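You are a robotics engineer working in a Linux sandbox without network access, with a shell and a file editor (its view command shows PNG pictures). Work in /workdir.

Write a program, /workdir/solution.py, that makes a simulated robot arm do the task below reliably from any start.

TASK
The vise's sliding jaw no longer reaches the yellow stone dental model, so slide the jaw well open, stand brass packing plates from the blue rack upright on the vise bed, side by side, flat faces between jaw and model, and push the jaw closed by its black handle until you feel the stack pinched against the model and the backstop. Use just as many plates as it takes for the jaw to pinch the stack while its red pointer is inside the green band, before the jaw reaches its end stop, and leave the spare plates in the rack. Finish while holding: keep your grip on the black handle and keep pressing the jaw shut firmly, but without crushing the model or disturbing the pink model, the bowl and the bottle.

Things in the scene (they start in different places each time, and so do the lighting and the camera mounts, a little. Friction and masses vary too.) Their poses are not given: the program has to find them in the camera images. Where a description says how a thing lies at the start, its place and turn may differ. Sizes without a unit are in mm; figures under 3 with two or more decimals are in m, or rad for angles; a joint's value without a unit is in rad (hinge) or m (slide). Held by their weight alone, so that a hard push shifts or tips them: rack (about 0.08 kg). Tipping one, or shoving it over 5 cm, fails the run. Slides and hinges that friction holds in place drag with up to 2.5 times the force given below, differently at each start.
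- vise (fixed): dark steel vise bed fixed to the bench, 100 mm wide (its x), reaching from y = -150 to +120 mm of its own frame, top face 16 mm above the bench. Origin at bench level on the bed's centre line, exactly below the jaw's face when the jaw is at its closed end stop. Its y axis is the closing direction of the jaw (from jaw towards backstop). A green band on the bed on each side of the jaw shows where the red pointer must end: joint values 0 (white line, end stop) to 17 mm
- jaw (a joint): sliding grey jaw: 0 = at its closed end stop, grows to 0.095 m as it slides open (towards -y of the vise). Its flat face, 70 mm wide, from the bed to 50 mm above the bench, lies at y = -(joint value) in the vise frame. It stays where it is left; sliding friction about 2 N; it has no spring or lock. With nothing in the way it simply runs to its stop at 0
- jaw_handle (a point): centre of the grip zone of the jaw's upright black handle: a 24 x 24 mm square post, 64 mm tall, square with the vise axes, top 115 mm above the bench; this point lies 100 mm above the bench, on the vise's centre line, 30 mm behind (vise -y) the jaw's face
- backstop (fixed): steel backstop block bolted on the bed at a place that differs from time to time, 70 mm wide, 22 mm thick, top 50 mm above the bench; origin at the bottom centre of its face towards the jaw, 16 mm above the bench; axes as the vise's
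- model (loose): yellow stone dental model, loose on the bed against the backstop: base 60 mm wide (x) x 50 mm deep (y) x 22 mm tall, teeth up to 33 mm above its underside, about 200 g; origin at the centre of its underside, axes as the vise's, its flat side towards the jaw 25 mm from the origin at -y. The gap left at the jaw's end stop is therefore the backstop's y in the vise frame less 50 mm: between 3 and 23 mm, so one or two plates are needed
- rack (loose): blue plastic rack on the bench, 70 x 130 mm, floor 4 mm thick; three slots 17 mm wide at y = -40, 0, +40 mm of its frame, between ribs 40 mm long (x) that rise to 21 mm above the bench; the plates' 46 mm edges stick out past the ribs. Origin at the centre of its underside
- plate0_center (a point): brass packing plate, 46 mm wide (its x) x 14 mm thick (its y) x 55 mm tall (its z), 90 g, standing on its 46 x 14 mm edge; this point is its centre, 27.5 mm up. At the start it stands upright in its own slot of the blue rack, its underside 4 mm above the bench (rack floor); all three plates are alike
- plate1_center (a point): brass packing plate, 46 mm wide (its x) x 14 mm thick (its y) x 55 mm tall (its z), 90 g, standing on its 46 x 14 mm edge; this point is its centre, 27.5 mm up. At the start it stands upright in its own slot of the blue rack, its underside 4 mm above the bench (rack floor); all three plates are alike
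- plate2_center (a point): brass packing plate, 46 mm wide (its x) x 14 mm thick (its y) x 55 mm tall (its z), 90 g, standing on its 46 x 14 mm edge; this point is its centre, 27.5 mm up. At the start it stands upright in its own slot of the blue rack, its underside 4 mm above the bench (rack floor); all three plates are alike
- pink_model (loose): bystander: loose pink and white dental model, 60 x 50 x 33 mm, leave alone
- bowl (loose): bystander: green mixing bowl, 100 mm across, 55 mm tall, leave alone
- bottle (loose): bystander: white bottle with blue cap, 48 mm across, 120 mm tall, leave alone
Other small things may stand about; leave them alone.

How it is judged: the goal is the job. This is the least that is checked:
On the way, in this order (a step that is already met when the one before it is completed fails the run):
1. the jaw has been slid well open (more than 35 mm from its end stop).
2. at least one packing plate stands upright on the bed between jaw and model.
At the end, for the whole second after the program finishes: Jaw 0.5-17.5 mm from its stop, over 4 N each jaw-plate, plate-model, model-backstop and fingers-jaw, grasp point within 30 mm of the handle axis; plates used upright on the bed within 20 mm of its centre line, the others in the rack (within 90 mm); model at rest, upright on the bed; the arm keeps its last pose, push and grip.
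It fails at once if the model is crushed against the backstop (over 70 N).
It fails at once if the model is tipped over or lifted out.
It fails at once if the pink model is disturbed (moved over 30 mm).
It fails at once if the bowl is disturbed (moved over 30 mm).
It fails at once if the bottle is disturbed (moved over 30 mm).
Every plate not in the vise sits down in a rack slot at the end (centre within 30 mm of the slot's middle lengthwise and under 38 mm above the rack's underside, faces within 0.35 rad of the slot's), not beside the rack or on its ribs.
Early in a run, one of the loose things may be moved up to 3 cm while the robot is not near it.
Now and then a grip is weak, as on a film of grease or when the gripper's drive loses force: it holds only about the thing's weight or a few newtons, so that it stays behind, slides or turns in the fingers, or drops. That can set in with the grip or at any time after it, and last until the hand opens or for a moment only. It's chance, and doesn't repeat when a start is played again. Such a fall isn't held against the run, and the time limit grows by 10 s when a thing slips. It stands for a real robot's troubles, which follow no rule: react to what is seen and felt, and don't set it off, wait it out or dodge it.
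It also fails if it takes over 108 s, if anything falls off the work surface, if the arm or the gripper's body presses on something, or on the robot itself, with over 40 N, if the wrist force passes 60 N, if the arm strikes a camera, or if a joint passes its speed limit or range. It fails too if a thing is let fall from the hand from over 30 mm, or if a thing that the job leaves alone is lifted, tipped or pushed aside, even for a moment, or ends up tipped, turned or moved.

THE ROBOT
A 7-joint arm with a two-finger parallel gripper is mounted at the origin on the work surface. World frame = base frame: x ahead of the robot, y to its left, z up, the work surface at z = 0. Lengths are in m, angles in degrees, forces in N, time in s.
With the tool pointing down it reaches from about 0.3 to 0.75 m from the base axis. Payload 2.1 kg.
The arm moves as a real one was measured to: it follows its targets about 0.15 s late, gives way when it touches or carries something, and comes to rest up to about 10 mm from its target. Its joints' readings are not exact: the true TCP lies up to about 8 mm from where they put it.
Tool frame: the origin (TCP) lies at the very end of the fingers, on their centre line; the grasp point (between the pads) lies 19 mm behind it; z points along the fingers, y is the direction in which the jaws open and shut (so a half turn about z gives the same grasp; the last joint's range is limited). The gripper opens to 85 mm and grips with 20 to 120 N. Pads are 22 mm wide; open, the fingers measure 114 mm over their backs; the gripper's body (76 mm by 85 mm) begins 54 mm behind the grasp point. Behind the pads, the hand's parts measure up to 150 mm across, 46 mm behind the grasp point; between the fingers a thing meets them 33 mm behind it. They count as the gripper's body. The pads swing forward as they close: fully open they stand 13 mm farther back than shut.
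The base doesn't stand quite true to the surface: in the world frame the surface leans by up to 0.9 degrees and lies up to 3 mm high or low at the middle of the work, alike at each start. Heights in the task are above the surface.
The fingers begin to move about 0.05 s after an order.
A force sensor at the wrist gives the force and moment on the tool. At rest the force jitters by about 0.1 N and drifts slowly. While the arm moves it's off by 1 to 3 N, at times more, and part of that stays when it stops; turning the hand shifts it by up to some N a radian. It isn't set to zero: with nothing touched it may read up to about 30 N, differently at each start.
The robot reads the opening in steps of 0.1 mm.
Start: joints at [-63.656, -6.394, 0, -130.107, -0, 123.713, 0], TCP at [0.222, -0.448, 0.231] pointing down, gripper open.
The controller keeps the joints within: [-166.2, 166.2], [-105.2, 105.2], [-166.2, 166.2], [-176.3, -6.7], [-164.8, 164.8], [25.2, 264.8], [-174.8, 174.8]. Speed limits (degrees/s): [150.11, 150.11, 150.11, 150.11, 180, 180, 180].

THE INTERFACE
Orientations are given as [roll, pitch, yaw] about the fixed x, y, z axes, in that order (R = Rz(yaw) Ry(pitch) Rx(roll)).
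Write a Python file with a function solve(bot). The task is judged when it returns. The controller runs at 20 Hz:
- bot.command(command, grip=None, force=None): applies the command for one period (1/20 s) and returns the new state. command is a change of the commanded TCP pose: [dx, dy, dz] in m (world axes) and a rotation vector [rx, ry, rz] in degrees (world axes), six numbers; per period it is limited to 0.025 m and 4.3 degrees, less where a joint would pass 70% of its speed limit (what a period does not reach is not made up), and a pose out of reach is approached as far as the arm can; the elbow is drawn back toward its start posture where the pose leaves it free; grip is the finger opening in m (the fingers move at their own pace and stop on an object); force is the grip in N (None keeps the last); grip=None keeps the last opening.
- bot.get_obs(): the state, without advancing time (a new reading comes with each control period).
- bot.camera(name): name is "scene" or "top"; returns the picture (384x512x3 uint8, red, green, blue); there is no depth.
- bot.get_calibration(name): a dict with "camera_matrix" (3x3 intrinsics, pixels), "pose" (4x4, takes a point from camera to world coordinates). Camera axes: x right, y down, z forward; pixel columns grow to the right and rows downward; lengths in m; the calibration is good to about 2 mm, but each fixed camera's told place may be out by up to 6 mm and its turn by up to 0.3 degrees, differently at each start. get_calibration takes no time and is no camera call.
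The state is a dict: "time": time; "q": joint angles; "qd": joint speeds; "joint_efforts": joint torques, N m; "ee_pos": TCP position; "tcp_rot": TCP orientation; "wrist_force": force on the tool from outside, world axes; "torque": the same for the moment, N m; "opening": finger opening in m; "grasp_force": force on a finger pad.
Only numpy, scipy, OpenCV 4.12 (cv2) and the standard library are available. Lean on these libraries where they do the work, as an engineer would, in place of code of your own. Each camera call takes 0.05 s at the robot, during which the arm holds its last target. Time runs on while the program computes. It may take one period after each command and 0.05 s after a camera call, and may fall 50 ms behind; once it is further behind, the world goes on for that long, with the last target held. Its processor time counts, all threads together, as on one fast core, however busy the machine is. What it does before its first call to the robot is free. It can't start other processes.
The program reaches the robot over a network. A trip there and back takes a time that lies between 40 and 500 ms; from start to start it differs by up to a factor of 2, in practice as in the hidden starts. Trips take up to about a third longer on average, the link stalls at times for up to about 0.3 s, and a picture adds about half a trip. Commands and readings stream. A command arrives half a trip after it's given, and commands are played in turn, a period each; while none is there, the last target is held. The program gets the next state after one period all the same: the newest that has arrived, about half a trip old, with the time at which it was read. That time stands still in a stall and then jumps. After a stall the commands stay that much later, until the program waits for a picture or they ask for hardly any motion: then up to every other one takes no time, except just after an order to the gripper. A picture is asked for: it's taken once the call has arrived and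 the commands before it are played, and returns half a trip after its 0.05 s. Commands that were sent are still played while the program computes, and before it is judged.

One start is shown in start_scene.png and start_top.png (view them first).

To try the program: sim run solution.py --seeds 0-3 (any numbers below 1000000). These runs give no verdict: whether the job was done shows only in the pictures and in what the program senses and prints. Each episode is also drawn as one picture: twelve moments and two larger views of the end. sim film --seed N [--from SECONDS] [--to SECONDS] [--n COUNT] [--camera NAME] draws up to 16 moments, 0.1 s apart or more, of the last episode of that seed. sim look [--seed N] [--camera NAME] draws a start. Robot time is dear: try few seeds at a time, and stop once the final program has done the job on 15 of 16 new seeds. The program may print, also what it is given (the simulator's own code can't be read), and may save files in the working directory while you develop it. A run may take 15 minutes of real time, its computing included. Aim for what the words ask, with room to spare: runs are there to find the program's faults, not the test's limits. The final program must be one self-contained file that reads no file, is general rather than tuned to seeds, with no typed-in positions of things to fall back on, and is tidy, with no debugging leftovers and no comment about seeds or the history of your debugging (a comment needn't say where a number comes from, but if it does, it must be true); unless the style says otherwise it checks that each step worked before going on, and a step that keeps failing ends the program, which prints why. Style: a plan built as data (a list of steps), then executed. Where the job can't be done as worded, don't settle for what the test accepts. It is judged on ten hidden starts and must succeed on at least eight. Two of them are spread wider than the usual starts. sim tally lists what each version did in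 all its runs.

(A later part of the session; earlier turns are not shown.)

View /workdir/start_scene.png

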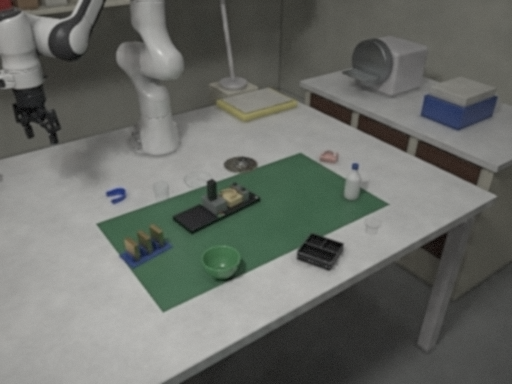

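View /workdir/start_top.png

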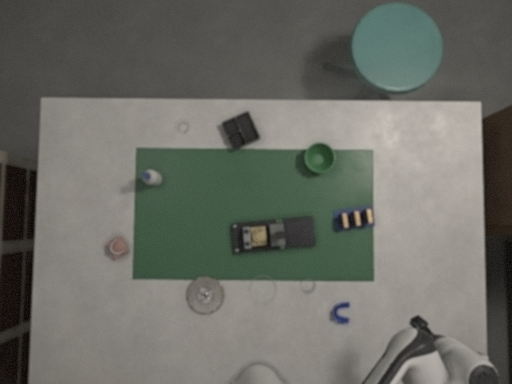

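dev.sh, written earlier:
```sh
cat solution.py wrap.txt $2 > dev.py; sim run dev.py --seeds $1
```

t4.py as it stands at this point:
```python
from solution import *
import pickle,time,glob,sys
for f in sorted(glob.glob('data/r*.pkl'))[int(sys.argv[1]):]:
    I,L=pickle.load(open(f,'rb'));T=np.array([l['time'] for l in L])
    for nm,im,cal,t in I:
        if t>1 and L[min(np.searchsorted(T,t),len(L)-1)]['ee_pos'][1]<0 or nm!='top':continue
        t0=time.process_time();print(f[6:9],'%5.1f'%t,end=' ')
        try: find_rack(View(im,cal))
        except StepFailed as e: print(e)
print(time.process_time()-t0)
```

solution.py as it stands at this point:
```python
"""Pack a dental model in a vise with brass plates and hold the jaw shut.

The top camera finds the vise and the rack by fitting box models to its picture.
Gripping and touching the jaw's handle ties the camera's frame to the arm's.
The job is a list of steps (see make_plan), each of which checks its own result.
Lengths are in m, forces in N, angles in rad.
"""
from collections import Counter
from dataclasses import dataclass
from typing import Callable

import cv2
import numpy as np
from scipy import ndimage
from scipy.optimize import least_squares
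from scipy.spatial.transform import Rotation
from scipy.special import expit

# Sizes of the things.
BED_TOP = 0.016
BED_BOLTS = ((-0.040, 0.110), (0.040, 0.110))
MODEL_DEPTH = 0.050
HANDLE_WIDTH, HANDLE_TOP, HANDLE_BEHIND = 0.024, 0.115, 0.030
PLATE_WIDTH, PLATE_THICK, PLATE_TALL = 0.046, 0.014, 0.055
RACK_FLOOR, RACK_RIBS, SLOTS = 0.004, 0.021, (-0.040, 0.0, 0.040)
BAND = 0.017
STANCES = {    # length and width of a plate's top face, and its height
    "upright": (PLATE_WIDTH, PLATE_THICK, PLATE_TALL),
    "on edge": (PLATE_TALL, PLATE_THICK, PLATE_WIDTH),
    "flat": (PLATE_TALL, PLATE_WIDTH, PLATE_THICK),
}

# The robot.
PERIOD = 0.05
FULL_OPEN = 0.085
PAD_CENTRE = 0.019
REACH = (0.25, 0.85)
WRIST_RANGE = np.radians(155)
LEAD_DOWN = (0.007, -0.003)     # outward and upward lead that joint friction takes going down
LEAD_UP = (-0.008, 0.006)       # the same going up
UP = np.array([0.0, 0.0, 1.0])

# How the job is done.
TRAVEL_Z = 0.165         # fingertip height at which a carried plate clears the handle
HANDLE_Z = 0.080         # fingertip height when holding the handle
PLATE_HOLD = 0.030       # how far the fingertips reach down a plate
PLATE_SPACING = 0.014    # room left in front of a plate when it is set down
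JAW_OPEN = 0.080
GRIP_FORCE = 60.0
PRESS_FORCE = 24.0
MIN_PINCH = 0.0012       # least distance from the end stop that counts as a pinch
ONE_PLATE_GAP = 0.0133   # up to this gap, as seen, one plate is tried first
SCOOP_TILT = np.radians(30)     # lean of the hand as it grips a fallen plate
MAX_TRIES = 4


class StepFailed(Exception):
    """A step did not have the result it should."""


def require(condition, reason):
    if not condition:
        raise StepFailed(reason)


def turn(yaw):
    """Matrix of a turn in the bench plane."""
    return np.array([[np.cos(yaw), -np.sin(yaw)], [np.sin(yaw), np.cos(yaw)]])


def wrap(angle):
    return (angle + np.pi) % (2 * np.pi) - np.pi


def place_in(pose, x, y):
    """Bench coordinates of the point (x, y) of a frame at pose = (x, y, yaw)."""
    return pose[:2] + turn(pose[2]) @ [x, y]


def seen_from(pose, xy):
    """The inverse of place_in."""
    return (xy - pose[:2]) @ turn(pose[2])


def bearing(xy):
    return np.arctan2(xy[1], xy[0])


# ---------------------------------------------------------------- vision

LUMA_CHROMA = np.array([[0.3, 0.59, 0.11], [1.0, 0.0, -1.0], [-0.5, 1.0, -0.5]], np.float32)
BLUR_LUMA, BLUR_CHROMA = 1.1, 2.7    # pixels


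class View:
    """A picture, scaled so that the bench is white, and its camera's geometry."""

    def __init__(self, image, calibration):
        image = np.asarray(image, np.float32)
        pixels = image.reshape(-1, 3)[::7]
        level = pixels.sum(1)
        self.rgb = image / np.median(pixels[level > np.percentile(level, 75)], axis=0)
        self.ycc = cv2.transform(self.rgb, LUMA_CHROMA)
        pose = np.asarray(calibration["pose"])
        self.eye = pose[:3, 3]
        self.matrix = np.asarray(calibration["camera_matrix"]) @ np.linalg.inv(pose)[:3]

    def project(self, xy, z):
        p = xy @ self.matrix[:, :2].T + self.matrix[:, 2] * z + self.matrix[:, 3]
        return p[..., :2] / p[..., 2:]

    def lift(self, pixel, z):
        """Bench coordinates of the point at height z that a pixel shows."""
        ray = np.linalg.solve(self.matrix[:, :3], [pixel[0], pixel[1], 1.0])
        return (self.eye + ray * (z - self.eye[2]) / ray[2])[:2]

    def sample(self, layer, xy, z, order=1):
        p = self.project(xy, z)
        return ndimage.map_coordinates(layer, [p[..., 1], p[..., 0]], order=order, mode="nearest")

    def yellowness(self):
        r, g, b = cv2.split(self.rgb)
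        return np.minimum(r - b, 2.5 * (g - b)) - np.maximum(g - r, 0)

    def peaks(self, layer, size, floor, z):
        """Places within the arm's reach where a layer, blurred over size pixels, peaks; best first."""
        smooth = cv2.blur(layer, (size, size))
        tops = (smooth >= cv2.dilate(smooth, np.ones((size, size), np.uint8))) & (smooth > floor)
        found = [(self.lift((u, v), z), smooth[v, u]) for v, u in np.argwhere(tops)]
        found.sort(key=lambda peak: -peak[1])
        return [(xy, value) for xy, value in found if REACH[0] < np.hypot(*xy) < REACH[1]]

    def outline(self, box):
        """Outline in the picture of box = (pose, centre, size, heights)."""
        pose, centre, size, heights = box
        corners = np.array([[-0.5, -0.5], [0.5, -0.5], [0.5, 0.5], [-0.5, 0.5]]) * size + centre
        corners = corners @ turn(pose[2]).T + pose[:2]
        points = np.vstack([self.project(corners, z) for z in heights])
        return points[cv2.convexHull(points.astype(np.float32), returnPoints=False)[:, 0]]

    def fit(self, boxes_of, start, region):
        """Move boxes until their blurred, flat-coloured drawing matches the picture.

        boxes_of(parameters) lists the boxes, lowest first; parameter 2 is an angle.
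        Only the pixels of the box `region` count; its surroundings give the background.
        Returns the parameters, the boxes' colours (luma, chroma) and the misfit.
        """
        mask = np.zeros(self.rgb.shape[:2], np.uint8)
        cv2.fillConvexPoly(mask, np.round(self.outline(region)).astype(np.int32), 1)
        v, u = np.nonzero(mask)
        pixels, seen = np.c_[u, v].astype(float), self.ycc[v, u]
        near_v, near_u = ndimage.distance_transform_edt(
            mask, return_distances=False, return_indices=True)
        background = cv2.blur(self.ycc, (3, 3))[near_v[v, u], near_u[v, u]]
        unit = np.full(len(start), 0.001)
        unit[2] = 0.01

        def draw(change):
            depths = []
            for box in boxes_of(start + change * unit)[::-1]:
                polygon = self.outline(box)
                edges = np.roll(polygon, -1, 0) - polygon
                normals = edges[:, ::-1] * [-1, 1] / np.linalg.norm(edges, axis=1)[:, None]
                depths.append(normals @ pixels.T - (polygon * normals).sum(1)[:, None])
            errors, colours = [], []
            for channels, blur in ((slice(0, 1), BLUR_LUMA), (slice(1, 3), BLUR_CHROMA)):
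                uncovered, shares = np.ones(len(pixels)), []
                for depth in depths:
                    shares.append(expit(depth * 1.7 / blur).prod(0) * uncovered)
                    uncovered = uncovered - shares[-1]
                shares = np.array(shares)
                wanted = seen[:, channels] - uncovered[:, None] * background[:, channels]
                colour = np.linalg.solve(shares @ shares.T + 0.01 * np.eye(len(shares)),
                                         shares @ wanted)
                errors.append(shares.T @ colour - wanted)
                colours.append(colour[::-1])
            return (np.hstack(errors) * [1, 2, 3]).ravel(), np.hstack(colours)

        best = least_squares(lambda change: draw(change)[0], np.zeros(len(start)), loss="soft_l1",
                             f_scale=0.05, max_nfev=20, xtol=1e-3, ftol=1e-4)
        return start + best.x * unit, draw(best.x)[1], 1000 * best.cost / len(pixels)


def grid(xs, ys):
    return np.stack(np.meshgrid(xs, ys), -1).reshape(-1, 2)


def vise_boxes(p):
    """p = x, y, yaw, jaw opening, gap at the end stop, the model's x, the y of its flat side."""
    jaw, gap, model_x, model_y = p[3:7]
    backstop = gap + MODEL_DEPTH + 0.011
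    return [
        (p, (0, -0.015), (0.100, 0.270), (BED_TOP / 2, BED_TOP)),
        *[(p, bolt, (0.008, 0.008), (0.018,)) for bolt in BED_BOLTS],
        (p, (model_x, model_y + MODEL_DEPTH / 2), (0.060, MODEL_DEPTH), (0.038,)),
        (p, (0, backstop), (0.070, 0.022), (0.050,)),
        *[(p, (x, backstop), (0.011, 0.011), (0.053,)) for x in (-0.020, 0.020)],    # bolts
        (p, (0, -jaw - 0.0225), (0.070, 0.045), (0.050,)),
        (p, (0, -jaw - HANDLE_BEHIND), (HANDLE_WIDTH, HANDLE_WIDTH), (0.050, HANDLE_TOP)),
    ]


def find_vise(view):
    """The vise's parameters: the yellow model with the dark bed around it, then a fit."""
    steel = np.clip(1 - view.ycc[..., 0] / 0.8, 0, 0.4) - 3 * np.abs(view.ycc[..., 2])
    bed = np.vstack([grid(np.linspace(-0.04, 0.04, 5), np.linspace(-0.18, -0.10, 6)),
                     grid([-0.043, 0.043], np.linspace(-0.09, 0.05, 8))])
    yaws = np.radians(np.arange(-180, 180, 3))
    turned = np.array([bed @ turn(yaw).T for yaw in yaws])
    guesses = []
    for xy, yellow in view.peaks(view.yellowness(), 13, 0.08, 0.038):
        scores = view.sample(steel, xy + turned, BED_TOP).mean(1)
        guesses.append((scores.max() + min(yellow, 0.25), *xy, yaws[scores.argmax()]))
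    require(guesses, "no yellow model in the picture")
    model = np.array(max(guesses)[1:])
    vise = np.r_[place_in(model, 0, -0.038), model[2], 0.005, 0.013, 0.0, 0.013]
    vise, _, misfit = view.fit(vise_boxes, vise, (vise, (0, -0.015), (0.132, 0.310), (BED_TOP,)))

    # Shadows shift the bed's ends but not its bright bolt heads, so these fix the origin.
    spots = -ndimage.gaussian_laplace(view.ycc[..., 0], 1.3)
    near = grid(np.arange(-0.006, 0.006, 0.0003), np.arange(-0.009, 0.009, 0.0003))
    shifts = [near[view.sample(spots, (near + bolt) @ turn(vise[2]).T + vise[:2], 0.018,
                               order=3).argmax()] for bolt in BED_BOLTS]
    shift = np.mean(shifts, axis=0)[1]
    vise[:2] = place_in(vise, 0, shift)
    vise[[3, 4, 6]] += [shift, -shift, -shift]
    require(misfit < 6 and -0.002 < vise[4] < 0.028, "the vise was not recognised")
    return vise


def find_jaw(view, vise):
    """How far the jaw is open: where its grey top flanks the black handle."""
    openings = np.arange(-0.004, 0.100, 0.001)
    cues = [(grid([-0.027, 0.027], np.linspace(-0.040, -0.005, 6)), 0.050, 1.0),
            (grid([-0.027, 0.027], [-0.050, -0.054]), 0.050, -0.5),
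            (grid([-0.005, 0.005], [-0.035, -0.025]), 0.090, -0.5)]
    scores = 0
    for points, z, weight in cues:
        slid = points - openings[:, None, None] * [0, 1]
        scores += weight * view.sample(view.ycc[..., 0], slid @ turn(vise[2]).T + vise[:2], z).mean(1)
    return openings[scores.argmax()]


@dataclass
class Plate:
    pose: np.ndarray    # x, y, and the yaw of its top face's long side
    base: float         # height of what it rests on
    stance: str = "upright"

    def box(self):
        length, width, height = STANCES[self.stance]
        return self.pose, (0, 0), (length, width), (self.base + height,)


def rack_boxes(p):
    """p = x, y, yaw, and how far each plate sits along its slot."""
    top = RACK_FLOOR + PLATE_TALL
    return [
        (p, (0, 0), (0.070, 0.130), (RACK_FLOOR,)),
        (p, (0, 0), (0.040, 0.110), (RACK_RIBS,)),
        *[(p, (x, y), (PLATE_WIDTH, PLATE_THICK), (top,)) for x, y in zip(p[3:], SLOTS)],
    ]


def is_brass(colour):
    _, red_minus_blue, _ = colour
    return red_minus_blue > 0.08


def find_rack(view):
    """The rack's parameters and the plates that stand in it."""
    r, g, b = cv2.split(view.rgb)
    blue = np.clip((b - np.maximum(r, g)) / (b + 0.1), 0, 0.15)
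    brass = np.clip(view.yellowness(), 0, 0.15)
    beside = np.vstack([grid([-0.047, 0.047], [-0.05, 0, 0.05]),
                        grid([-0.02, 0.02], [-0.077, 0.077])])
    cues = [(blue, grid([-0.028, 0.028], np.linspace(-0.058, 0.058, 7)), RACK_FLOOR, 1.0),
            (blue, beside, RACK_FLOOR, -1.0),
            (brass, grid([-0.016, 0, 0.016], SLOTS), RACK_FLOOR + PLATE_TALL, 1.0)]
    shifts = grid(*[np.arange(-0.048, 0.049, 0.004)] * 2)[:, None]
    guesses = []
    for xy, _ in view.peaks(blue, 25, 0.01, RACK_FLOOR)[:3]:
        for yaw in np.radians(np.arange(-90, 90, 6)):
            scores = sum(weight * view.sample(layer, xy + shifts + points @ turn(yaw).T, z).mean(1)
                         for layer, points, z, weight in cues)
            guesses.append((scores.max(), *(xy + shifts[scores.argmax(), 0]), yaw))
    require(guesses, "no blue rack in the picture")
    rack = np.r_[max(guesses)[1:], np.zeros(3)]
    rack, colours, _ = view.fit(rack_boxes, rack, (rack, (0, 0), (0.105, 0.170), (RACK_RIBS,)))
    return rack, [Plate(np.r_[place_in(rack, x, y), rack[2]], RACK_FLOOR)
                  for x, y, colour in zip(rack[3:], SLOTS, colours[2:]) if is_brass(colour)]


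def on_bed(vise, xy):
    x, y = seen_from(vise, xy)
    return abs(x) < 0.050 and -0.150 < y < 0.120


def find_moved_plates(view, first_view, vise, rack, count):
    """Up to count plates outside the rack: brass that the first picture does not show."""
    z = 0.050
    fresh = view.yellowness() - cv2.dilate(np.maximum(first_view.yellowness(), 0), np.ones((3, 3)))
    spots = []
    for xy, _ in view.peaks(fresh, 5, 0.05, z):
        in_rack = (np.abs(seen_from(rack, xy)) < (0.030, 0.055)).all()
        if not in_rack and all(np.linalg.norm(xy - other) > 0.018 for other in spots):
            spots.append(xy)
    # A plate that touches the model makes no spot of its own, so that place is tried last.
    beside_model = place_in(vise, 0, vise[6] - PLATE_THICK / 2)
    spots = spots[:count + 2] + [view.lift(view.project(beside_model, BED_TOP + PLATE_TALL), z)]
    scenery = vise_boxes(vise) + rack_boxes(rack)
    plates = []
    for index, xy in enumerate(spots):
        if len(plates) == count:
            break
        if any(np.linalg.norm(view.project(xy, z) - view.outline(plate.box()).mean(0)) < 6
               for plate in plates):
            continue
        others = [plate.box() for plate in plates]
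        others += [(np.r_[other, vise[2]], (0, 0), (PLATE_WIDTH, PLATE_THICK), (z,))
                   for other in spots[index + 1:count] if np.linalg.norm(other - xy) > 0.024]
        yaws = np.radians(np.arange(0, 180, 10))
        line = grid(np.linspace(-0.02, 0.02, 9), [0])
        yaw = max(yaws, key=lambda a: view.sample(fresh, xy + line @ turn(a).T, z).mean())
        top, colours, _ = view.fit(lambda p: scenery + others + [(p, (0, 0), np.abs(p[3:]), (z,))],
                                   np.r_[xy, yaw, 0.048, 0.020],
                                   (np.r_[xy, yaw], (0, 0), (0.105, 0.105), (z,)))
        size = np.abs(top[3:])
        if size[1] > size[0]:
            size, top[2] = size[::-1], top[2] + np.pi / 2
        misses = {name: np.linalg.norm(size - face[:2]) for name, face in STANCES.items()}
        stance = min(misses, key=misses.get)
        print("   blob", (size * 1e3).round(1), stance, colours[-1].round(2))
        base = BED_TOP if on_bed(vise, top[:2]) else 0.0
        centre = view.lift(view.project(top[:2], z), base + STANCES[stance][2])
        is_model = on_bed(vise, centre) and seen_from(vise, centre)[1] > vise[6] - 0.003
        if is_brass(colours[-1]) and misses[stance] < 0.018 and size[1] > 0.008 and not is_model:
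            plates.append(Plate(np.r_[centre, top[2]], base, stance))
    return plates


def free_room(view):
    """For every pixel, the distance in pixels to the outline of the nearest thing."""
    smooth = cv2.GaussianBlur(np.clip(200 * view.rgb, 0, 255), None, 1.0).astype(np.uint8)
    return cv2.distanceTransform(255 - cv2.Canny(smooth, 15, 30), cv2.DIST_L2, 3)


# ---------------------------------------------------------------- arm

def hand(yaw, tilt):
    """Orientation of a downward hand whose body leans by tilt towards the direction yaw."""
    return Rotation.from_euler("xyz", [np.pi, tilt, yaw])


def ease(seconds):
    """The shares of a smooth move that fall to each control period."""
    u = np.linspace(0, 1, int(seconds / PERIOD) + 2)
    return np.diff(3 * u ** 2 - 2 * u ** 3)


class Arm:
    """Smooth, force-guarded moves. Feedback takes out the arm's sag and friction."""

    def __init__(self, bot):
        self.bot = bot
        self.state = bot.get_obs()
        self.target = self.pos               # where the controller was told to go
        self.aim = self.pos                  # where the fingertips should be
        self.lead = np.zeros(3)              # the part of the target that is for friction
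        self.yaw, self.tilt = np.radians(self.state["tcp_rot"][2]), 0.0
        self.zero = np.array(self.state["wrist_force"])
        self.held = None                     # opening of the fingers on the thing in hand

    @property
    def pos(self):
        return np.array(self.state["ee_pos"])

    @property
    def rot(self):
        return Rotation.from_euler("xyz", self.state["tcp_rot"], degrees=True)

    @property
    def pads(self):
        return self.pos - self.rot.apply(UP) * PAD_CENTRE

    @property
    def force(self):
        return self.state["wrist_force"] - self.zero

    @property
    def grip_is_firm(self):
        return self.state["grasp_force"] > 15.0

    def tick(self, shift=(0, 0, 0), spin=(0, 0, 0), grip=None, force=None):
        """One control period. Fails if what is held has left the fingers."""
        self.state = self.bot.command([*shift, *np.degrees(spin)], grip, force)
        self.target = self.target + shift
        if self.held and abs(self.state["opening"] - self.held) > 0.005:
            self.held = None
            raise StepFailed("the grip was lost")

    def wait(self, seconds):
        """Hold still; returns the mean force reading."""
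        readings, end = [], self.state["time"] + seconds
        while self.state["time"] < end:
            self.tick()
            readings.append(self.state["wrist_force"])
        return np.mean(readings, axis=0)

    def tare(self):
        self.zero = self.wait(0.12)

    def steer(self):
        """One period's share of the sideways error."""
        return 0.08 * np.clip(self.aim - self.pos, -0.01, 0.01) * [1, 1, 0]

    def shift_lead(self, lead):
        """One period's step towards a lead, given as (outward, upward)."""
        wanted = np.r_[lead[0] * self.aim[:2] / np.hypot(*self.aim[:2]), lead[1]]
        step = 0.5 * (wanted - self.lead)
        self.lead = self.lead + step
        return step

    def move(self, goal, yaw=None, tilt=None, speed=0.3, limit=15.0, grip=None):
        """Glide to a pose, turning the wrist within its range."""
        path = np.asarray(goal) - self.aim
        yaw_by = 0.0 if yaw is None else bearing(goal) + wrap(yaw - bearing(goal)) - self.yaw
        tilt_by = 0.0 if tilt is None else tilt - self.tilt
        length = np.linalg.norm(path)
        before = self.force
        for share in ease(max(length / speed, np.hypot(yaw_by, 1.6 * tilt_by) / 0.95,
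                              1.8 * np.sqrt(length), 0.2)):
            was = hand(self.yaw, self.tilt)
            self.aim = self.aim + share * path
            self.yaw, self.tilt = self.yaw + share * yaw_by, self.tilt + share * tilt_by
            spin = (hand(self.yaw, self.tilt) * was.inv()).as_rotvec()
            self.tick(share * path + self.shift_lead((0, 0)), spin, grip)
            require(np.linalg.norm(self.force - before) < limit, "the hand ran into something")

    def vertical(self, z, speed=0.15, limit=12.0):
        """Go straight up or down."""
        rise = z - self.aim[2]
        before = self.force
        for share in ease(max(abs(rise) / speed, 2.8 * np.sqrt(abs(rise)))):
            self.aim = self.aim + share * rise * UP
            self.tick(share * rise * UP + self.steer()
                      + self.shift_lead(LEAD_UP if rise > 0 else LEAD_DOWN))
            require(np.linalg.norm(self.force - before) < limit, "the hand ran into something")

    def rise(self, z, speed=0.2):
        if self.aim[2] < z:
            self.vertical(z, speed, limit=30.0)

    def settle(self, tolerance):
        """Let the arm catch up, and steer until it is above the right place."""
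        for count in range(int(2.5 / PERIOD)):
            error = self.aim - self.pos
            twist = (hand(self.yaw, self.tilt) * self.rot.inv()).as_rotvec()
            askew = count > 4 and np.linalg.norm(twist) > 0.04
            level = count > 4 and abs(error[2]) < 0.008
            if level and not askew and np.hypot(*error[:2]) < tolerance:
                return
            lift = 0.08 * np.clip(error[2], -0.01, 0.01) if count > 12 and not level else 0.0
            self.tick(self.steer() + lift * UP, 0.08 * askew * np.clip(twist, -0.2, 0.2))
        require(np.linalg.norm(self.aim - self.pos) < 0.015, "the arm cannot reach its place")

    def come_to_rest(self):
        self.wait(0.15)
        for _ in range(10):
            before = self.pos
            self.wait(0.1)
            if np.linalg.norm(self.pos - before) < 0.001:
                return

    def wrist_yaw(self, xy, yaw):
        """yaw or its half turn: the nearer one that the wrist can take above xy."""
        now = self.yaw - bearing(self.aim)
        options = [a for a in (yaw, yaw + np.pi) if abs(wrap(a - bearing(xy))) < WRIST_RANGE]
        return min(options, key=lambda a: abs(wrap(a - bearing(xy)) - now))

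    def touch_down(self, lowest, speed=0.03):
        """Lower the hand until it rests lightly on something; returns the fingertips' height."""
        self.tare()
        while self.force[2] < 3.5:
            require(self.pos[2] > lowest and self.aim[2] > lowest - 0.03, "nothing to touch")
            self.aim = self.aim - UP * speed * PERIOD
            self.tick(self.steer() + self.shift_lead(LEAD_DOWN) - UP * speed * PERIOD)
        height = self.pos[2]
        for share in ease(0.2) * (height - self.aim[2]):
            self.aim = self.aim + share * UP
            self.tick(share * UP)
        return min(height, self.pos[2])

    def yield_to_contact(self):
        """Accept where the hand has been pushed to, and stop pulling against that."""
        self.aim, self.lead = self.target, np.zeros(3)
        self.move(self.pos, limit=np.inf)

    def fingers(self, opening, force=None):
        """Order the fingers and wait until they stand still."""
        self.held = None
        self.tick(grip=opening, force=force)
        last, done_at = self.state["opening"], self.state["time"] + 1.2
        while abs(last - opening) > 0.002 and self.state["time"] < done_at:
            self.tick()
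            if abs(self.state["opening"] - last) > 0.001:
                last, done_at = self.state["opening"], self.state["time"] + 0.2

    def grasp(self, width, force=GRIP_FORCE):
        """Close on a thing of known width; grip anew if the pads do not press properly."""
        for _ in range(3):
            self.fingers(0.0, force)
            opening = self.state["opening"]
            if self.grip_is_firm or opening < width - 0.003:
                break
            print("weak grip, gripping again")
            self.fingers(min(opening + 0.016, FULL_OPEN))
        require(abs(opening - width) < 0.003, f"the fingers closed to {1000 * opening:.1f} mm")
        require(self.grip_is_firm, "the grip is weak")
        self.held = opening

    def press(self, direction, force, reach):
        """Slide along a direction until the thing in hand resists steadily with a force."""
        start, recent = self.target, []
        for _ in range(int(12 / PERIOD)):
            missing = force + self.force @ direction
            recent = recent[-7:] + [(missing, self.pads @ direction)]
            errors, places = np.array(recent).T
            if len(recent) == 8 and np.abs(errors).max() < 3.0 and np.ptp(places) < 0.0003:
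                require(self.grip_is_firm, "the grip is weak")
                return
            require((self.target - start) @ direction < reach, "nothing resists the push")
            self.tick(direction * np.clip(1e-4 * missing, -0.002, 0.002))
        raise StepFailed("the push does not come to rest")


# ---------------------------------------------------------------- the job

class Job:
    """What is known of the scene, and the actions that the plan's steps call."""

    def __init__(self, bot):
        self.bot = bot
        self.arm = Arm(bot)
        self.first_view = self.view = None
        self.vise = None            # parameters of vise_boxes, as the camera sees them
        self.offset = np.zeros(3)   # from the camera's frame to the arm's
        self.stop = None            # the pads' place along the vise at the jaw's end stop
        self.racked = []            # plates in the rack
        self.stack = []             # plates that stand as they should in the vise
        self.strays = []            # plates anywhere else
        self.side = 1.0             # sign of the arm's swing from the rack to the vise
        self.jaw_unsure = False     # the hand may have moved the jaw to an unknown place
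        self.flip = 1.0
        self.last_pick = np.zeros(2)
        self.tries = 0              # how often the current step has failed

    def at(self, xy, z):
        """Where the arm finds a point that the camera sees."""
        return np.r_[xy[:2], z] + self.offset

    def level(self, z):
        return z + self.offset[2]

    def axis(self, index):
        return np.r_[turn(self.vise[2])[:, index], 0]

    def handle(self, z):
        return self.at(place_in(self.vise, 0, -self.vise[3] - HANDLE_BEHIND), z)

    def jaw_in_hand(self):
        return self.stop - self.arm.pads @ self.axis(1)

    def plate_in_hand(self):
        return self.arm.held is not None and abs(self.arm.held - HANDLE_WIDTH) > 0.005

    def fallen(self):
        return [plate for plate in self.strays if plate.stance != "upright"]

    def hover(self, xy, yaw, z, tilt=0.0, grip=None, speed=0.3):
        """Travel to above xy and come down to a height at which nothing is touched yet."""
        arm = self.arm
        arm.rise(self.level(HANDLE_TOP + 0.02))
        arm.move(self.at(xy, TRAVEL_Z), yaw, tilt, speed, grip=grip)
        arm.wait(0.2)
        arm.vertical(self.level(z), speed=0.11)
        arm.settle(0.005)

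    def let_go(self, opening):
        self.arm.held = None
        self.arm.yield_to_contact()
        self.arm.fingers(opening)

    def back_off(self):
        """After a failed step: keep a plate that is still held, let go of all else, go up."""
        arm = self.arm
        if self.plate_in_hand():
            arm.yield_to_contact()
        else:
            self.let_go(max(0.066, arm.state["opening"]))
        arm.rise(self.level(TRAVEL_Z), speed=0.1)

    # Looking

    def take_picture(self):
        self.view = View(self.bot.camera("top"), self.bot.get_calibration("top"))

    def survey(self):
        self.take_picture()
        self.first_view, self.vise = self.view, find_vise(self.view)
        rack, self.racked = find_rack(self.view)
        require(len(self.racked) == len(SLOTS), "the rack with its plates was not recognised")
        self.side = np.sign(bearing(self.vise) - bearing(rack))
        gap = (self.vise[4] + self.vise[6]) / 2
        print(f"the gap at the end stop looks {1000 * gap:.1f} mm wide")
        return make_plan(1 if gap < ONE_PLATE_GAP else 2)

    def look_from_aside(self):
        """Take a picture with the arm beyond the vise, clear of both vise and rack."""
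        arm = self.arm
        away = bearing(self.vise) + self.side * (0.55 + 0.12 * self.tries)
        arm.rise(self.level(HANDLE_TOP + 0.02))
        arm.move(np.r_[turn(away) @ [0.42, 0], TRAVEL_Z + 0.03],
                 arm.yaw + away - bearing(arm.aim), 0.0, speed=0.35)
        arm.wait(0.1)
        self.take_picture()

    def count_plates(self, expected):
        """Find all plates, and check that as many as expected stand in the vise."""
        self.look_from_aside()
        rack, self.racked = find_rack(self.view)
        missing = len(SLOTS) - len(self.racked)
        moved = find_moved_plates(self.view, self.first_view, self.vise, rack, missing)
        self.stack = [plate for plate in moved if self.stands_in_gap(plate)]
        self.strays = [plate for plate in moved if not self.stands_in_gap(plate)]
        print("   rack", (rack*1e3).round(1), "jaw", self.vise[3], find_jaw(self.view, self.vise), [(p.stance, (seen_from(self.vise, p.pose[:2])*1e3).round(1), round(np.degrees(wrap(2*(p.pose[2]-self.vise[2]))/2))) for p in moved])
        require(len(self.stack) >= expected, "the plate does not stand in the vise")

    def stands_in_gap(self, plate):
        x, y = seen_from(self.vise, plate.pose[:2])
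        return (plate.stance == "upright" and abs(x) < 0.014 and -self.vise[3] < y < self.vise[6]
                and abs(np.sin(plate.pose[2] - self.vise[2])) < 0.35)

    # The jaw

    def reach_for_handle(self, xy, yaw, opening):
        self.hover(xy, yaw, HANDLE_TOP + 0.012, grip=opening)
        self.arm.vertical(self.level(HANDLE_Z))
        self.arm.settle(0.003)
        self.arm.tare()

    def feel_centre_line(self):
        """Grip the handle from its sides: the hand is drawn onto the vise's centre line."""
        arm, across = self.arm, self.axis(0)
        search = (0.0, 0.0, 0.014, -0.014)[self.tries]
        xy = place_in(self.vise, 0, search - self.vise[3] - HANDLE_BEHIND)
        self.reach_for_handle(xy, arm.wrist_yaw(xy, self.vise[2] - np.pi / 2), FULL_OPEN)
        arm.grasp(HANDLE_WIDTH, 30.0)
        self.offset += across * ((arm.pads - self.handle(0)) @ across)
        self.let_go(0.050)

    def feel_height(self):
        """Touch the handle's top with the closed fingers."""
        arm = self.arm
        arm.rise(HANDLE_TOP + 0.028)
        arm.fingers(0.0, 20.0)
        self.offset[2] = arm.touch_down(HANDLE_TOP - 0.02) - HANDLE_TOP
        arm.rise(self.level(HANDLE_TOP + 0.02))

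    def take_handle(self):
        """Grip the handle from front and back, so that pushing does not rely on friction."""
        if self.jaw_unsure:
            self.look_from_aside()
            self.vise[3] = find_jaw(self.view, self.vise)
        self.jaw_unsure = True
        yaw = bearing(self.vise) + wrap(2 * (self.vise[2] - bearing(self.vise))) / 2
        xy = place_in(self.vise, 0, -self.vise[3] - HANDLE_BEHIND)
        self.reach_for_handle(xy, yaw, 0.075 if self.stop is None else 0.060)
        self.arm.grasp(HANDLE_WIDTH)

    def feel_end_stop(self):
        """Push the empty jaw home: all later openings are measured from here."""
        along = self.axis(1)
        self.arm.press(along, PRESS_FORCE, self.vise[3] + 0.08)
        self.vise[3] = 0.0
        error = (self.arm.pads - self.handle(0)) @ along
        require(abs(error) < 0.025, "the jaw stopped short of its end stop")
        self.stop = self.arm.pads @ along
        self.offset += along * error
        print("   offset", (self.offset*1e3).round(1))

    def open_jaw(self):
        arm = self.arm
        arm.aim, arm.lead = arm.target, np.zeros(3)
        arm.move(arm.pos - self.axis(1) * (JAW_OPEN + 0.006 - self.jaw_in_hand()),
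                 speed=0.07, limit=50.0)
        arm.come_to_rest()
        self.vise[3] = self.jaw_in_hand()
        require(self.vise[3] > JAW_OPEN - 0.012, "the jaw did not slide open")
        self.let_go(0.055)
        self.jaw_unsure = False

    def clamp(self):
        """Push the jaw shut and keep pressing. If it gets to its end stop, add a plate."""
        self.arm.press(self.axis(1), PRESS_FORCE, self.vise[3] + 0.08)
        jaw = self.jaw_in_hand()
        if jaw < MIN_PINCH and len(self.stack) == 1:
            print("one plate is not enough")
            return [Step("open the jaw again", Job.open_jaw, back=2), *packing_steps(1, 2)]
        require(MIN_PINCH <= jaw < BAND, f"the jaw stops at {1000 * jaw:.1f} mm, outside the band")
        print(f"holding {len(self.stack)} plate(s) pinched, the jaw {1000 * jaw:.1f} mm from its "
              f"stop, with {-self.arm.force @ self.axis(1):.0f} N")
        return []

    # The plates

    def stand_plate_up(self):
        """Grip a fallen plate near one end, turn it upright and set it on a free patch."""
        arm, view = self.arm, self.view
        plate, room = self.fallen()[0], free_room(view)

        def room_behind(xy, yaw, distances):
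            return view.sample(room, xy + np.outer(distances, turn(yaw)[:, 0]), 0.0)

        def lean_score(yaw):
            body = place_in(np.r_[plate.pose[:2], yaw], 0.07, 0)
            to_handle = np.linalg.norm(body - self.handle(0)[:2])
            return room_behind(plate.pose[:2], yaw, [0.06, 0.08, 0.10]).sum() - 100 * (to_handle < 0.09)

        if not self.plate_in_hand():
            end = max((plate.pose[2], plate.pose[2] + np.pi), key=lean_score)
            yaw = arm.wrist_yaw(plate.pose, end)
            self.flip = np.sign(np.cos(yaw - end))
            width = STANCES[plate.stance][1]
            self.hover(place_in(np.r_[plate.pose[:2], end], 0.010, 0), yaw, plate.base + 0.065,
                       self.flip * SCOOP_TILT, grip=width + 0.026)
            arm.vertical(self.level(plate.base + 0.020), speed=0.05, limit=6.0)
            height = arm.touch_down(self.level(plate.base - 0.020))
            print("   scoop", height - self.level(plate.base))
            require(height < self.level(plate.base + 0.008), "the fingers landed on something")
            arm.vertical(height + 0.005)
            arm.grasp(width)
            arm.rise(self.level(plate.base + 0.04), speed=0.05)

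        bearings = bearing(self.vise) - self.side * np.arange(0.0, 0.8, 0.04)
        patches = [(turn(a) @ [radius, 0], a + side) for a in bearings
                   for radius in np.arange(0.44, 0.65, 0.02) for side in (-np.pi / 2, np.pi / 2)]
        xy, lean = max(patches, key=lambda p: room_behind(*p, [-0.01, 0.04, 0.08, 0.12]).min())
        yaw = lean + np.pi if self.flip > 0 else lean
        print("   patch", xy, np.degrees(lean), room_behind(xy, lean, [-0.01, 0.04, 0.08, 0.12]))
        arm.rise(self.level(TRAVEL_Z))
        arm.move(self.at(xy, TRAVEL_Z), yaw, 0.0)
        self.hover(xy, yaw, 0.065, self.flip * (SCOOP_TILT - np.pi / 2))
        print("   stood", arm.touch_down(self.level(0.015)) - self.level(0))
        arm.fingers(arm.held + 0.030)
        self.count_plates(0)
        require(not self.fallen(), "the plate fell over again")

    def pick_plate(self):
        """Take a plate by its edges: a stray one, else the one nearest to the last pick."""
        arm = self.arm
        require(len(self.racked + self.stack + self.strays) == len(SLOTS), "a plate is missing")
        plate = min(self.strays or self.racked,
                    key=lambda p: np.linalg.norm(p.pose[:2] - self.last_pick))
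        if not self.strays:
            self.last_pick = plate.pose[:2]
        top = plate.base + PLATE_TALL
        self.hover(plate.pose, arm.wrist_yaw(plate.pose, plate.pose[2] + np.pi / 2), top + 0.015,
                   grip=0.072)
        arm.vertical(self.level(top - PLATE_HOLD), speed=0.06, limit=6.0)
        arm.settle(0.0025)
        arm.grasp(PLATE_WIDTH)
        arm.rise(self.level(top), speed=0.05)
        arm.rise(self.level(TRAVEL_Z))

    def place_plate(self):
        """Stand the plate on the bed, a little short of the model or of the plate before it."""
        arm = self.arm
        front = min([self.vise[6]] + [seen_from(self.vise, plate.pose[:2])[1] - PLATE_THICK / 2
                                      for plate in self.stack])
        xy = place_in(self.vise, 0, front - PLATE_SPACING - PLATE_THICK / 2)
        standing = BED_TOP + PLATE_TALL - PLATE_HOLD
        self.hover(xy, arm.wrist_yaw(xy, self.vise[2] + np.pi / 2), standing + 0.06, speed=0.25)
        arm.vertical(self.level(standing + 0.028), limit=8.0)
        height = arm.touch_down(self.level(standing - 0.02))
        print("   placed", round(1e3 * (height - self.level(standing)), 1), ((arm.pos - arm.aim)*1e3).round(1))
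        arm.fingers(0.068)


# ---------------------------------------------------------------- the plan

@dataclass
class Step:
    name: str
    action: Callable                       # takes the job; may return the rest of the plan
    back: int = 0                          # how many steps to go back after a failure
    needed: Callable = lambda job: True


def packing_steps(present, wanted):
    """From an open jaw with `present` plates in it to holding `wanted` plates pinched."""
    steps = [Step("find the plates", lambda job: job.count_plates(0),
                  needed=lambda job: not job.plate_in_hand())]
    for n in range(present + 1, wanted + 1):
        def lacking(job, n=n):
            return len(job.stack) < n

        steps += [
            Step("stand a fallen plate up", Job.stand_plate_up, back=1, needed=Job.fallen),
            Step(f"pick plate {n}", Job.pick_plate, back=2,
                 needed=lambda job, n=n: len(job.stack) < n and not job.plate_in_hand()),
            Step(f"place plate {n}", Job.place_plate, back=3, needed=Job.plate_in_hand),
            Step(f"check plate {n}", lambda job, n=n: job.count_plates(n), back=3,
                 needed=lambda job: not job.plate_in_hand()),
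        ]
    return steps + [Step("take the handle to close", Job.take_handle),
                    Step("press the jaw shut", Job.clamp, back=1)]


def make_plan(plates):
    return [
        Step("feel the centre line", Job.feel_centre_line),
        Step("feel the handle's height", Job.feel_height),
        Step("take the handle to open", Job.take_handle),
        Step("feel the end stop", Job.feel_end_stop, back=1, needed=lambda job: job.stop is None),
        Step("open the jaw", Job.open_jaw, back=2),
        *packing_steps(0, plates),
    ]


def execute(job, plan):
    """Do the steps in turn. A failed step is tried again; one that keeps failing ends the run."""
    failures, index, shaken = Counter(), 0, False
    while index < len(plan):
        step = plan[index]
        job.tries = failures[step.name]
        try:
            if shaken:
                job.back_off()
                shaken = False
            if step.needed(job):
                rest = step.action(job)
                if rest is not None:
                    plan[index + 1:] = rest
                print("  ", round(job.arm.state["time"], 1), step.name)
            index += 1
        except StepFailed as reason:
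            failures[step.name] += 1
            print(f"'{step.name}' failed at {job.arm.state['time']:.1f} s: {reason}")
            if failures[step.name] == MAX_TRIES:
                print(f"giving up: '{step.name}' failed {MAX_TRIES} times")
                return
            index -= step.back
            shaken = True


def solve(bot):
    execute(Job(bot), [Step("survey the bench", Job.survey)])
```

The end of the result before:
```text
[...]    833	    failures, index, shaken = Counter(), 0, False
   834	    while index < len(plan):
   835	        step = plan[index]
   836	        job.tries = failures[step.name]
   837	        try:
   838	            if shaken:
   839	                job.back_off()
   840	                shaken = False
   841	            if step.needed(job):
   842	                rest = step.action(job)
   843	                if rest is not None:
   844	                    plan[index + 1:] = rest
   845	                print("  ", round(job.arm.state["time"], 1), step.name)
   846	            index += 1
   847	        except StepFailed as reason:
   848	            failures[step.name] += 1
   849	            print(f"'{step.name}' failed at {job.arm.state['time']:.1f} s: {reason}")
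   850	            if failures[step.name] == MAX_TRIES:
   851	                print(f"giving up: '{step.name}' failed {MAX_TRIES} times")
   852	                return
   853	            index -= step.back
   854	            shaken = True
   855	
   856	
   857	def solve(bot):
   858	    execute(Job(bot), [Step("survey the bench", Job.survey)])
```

```bash
cd /workdir; python3 - <<'E'
import re
s=open('solution.py').read()
def rep(a,b):
    global s
    assert s.count(a)==1,(s.count(a),a)
    s=s.replace(a,b)
def between(a,b,new):
    global s
    i=s.index(a);j=s.index(b,i);s=s[:i]+new+s[j:]

between("def find_moved_plates","def free_room",'''def fit_plate(view, pose, vise, scenery):
    """The plate whose top face is seen near pose (at SPOT_Z), or None if that is no plate."""
    face, colours, _ = view.fit(lambda p: scenery + [(p, (0, 0), np.abs(p[3:]), (SPOT_Z,))],
                                np.r_[pose, 0.048, 0.020],
                                (pose, (0, 0), (0.105, 0.105), (SPOT_Z,)))
    size, yaw = np.abs(face[3:]), face[2]
    if size[1] > size[0]:
        size, yaw = size[::-1], yaw + np.pi / 2
    misses = {name: np.linalg.norm(size - shape[:2]) for name, shape in STANCES.items()}
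    stance = min(misses, key=misses.get)
    base = BED_TOP if on_bed(vise, face[:2]) else 0.0
    centre = view.lift(view.project(face[:2], SPOT_Z), base + STANCES[stance][2])
    is_model = on_bed(vise, centre) and seen_from(vise, centre)[1] > vise[MODEL_Y] - 0.003
    if is_brass(colours[-1]) and misses[stance] < 0.018 and size[1] > 0.008 and not is_model:
        return Plate(np.r_[centre, yaw], base, stance)
    return None


def find_moved_plates(view, first_view, vise, rack, count):
    """Up to count plates outside the rack: brass that the first picture does not show."""
    fresh = view.yellowness() - cv2.dilate(np.maximum(first_view.yellowness(), 0), np.ones((3, 3)))
    spots = []
    for xy, _ in view.peaks(fresh, 5, 0.05, SPOT_Z):
        in_rack = (np.abs(seen_from(rack, xy)) < (0.030, 0.055)).all()
        if not in_rack and all(np.linalg.norm(xy - other) > 0.018 for other in spots):
            spots.append(xy)
    # A plate that touches the model makes no spot of its own, so that place is tried last.
    by_model = view.project(place_in(vise, 0, vise[MODEL_Y] - PLATE_THICK / 2), BED_TOP + PLATE_TALL)
    spots = spots[:count + 2] + [view.lift(by_model, SPOT_Z)]

    line = grid(np.linspace(-0.02, 0.02, 9), [0])
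    plates = []
    for index, xy in enumerate(spots):
        known = [plate.box() for plate in plates]
        pixel = view.project(xy, SPOT_Z)
        if len(plates) == count or any(np.linalg.norm(pixel - view.outline(box).mean(0)) < 6
                                       for box in known):
            continue
        neighbours = [(np.r_[other, vise[YAW]], (0, 0), (PLATE_WIDTH, PLATE_THICK), (SPOT_Z,))
                      for other in spots[index + 1:count] if np.linalg.norm(other - xy) > 0.024]
        yaw = max(np.radians(np.arange(0, 180, 10)),
                  key=lambda a: view.sample(fresh, xy + line @ turn(a).T, SPOT_Z).mean())
        plate = fit_plate(view, np.r_[xy, yaw], vise,
                          vise_boxes(vise) + rack_boxes(rack) + known + neighbours)
        if plate is not None:
            plates.append(plate)
    return plates


''')
rep("BLUR_LUMA, BLUR_CHROMA = 1.1, 2.7    # pixels\n","""BLUR_LUMA, BLUR_CHROMA = 1.1, 2.7    # pixels
SPOT_Z = 0.050                       # height assumed for a plate until its stance is known

# A vise is described by its x and y, then its yaw, how far its jaw is open, the gap that
# the backstop leaves at the end stop, the model's x, and the y of the model's flat side.
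YAW, JAW, GAP, MODEL_X, MODEL_Y = range(2, 7)
""")
rep('''    """p = x, y, yaw, jaw opening, gap at the end stop, the model's x, the y of its flat side."""
    jaw, gap, model_x, model_y = p[3:7]
''','''    """The vise with its model, as boxes."""
    jaw, gap, model_x, model_y = p[[JAW, GAP, MODEL_X, MODEL_Y]]
''')
rep("vise[[3, 4, 6]]","vise[[JAW, GAP, MODEL_Y]]")
for k,v in ((2,'YAW'),(3,'JAW'),(4,'GAP'),(6,'MODEL_Y')): s=s.replace("vise[%d]"%k,"vise[%s]"%v)
s=re.sub(r'\n +print\("   (rack|offset|placed)".*','',s)
rep('''        slid = points - openings[:, None, None] * [0, 1]
        scores += weight * view.sample(view.ycc[..., 0], slid @ turn(vise[YAW]).T + vise[:2], z).mean(1)
''','''        slid = (points - openings[:, None, None] * [0, 1]) @ turn(vise[YAW]).T + vise[:2]
        scores += weight * view.sample(view.ycc[..., 0], slid, z).mean(1)
''')
between("    def stand_plate_up","    def pick_plate",'''    def room_along(self, room, xy, yaw, distances):
        return self.view.sample(room, xy + np.outer(distances, turn(yaw)[:, 0]), 0.0)

    def scoop_plate(self):
        """Grip a fallen plate near one end, with the hand leaning towards the freer side."""
        arm, plate, room = self.arm, self.fallen()[0], free_room(self.view)
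        xy, width = plate.pose[:2], STANCES[plate.stance][1]

        def freedom(yaw):
            body = xy + 0.07 * turn(yaw)[:, 0]
            return (np.linalg.norm(body - self.handle_xy()) > 0.09,
                    self.room_along(room, xy, yaw, [0.06, 0.08, 0.10]).sum())

        end = max((plate.pose[YAW], plate.pose[YAW] + np.pi), key=freedom)
        yaw = arm.wrist_yaw(xy, end)
        self.scoop_side = np.sign(np.cos(yaw - end))
        self.hover(xy + 0.010 * turn(end)[:, 0], yaw, plate.base + 0.065,
                   self.scoop_side * SCOOP_TILT, grip=width + 0.026)
        arm.vertical(self.level(plate.base + 0.020), speed=0.05, limit=6.0)
        height = arm.touch_down(self.level(plate.base - 0.020))
        require(height < self.level(plate.base + 0.008), "the fingers landed on something")
        arm.vertical(height + 0.005)
        arm.grasp(width)
        arm.rise(self.level(plate.base + 0.04), speed=0.05)

    def stand_plate_up(self):
        """Turn the scooped plate upright and set it on the freest patch of the bench."""
        arm, room = self.arm, free_room(self.view)
        patches = [(turn(a) @ [radius, 0], a + side)
                   for a in bearing(self.vise) - self.side * np.arange(0.0, 0.8, 0.04)
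                   for radius in np.arange(0.44, 0.65, 0.02) for side in (-np.pi / 2, np.pi / 2)]
        xy, lean = max(patches,
                       key=lambda p: self.room_along(room, *p, [-0.01, 0.04, 0.08, 0.12]).min())
        yaw = lean + np.pi if self.scoop_side > 0 else lean
        arm.rise(self.level(TRAVEL_Z))
        arm.move(self.at(xy, TRAVEL_Z), yaw, 0.0)
        self.hover(xy, yaw, 0.065, self.scoop_side * (SCOOP_TILT - np.pi / 2))
        arm.touch_down(self.level(0.015))
        arm.fingers(arm.held + 0.030)

    def check_none_fallen(self):
        self.count_plates(0)
        require(not self.fallen(), "a plate is still lying down")

''')
rep("        self.flip = 1.0\n        self.last_pick = np.zeros(2)\n","        self.scoop_side = None      # sign of the hand's tilt on the latest scooped plate\n        self.last_pick = np.zeros(2)    # where the latest plate was taken from the rack\n")
rep('''    def handle(self, z):
        return self.at(place_in(self.vise, 0, -self.vise[JAW] - HANDLE_BEHIND), z)
''','''    def handle_xy(self):
        return place_in(self.vise, 0, -self.vise[JAW] - HANDLE_BEHIND)

    def pads_from_handle(self):
        """How far the pads are from where the handle is thought to be."""
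        return self.arm.pads - self.at(self.handle_xy(), 0.0)
''')
rep("((arm.pads - self.handle(0)) @ across)","(self.pads_from_handle() @ across)")
rep("(self.arm.pads - self.handle(0)) @ along","self.pads_from_handle() @ along")
rep("        xy = place_in(self.vise, 0, search - self.vise[JAW] - HANDLE_BEHIND)\n","        xy = self.handle_xy() + search * self.axis(1)[:2]\n")
rep('''        xy = place_in(self.vise, 0, -self.vise[JAW] - HANDLE_BEHIND)
        self.reach_for_handle(xy, yaw,''','''        self.reach_for_handle(self.handle_xy(), yaw,''')
between('        """Stand the plate on the bed, a little','        standing =','''        """Stand the plate on the bed, as near the model as leaves room on both its faces."""
        arm = self.arm
        ys = np.arange(self.vise[MODEL_Y], -self.vise[JAW], -0.001)
        room = [self.vise[MODEL_Y] - ys, ys + self.vise[JAW]]
        room += [np.abs(ys - seen_from(self.vise, plate.pose[:2])[1]) - PLATE_THICK / 2
                 for plate in self.stack]
        room = np.minimum(np.min(room, axis=0) - PLATE_THICK / 2, PLATE_SPACING)
        xy = place_in(self.vise, 0, ys[room.argmax()])
''')
rep("        height = arm.touch_down(self.level(standing - 0.02))","        arm.touch_down(self.level(standing - 0.02))")
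rep("# room left in front of a plate when it is set down","# room left at a plate's faces when it is set down")
rep('''        arm.aim, arm.lead = arm.target, np.zeros(3)
        arm.move(arm.pos - self.axis(1) * (JAW_OPEN + 0.006 - self.jaw_in_hand()),
                 speed=0.07, limit=50.0)
''','''        arm.drag_to(arm.pos - self.axis(1) * (JAW_OPEN + 0.006 - self.jaw_in_hand()), speed=0.07)
''')
between("    def yield_to_contact","    def fingers",'''    def drag_to(self, goal, speed):
        """Move the controller's target itself to goal, for when the hand is not free."""
        self.aim, self.lead = self.target, np.zeros(3)
        self.move(goal, speed=speed, limit=50.0)

    def yield_to_contact(self):
        """Accept where the hand has been pushed to, and stop pulling against that."""
        self.drag_to(self.pos, speed=0.3)

''')
s=s[:s.index("def packing_steps")]+'''def hand_is_free(job):
    return not job.plate_in_hand()


def plate_steps(n):
    """Get an n-th plate into the vise. The step before these is always a count of the plates."""
    return [
        Step(f"scoop up fallen plate {n}", Job.scoop_plate, back=1,
             needed=lambda job: job.fallen() and hand_is_free(job)),
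        Step(f"stand fallen plate {n} up", Job.stand_plate_up, back=2, needed=Job.fallen),
        Step(f"check that plate {n} stands", Job.check_none_fallen, back=2, needed=Job.fallen),
        Step(f"pick plate {n}", Job.pick_plate, back=4,
             needed=lambda job: len(job.stack) < n and hand_is_free(job)),
        Step(f"place plate {n}", Job.place_plate, back=5, needed=Job.plate_in_hand),
        Step(f"check plate {n}", lambda job: job.count_plates(n), back=5, needed=hand_is_free),
    ]


def packing_steps(present, wanted):
    """From an open jaw with `present` plates in it to holding `wanted` plates pinched."""
    return [
        Step("find the plates", lambda job: job.count_plates(0), needed=hand_is_free),
        *[step for n in range(present + 1, wanted + 1) for step in plate_steps(n)],
        Step("take the handle to close", Job.take_handle),
        Step("press the jaw shut", Job.clamp, back=1),
    ]


def make_plan(plates):
    return [
        Step("feel the centre line", Job.feel_centre_line),
        Step("feel the handle's height", Job.feel_height),
        Step("take the handle to open", Job.take_handle),
        Step("feel the end stop", Job.feel_end_stop, back=1, needed=lambda job: job.stop is None),
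        Step("open the jaw", Job.open_jaw, back=2),
        *packing_steps(0, plates),
    ]


def execute(job, plan):
    """Do the steps in turn. A failed step is tried again; one that keeps failing ends the run."""
    failures, index, failed, must_back_off = Counter(), 0, None, False
    while index < len(plan):
        step = plan[index]
        try:
            if must_back_off:
                job.back_off()
                must_back_off = False
            rest = step.action(job) if step.needed(job) else None
        except StepFailed as reason:
            failures[step.name] += 1
            print(f"'{step.name}' failed at {job.arm.state['time']:.1f} s: {reason}")
            if failures[step.name] == MAX_TRIES:
                print(f"giving up: '{step.name}' failed {MAX_TRIES} times")
                return
            failed, job.tries, must_back_off = step, failures[step.name], True
            index -= step.back
            continue
        if step is failed:
            job.tries = 0
        index += 1
        if rest is not None:
            plan[index:] = rest


def solve(bot):
    execute(Job(bot), [Step("survey the bench", Job.survey)])
'''
rep("# how often the current step has failed","# how often the step being tried again has failed")
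open('solution.py','w').write(s)
E
awk 'length>100{print FILENAME":"FNR": "length}' solution.py; grep -n "print(" solution.py; python3 -m pyflakes solution.py 2>&1 | head
cat > t7.py <<'E'
import solution,pickle,glob,numpy as np
from solution import *
fit=View.fit;worst=0
for f in sorted(glob.glob('data/r*.pkl'))[::2]:
    I,L=pickle.load(open(f,'rb'));v=View(*I[0][1:3]);View.fit=fit;a=find_vise(v);out=[]
    for d in (.010,.018):
        View.fit=lambda s,b,st,r:fit(s,b,st-np.eye(7)[3]*d,r)
        try: out.append(round(1e3*(find_vise(v)[3]-a[3]),1))
        except StepFailed: out.append('x')
    print(f[6:9],round(a[3]*1e3,1),out)
E
OMP_NUM_THREADS=1 python3 t7.py; sh dev.sh 18 da.txt; sh dev.sh 6 dc.txt
```

```text
solution.py:131: 103
solution.py:331: 101
solution.py:659: 105
531:            print("weak grip, gripping again")
634:        print(f"the gap at the end stop looks {1000 * gap:.1f} mm wide")
722:            print("one plate is not enough")
725:        print(f"holding {len(self.stack)} plate(s) pinched, the jaw {1000 * jaw:.1f} mm from its "
869:            print(f"'{step.name}' failed at {job.arm.state['time']:.1f} s: {reason}")
871:                print(f"giving up: '{step.name}' failed {MAX_TRIES} times")
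000 5.7 [np.float64(0.0), np.float64(0.0)]
002 11.5 [np.float64(-0.0), np.float64(-0.0)]
004 5.8 [np.float64(-0.0), np.float64(-0.0)]
006 4.8 [np.float64(0.0), np.float64(-0.0)]
008 1.2 [np.float64(0.0), np.float64(0.0)]
010 4.6 [np.float64(-0.0), np.float64(-0.0)]
012 2.6 [np.float64(-0.0), np.float64(-0.0)]
014 4.0 [np.float64(-0.0), np.float64(-0.0)]
016 10.9 [np.float64(0.0), np.float64(0.0)]
018 1.2 [np.float64(0.0), np.float64(0.0)]
seed 18: ran (95.26 s, 1.51 s of it while the program computed)
  peaks (forces smoothed over 0.04 s; joint_speed as a share of its limit): {'wrist_N': 28.28, 'joint_speed': 0.74}
  printed:
    the gap at the end stop looks 14.6 mm wide
    DROP 33.675
    'place plate 1' failed at 34.0 s: the grip was lost
    holding 2 plate(s) pinched, the jaw 13.8 mm from its stop, with 24 N
    log 19
seed 18 drawn, picture: /workdir/pics/film_33_18.png
1 run
seed 6: ran (82.83 s, 1.52 s of it while the program computed)
  peaks (forces smoothed over 0.04 s; joint_speed as a share of its limit): {'wrist_N': 23.34, 'joint_speed': 0.43}
  printed:
    the gap at the end stop looks 15.9 mm wide
    DROP 42.1083
    'press the jaw shut' failed at 42.4 s: the grip was lost
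    one plate is not enough
    holding 2 plate(s) pinched, the jaw 12.4 mm from its stop, with 23 N
    log 20
seed 6 drawn, picture: /workdir/pics/film_34_6.png
1 run
```

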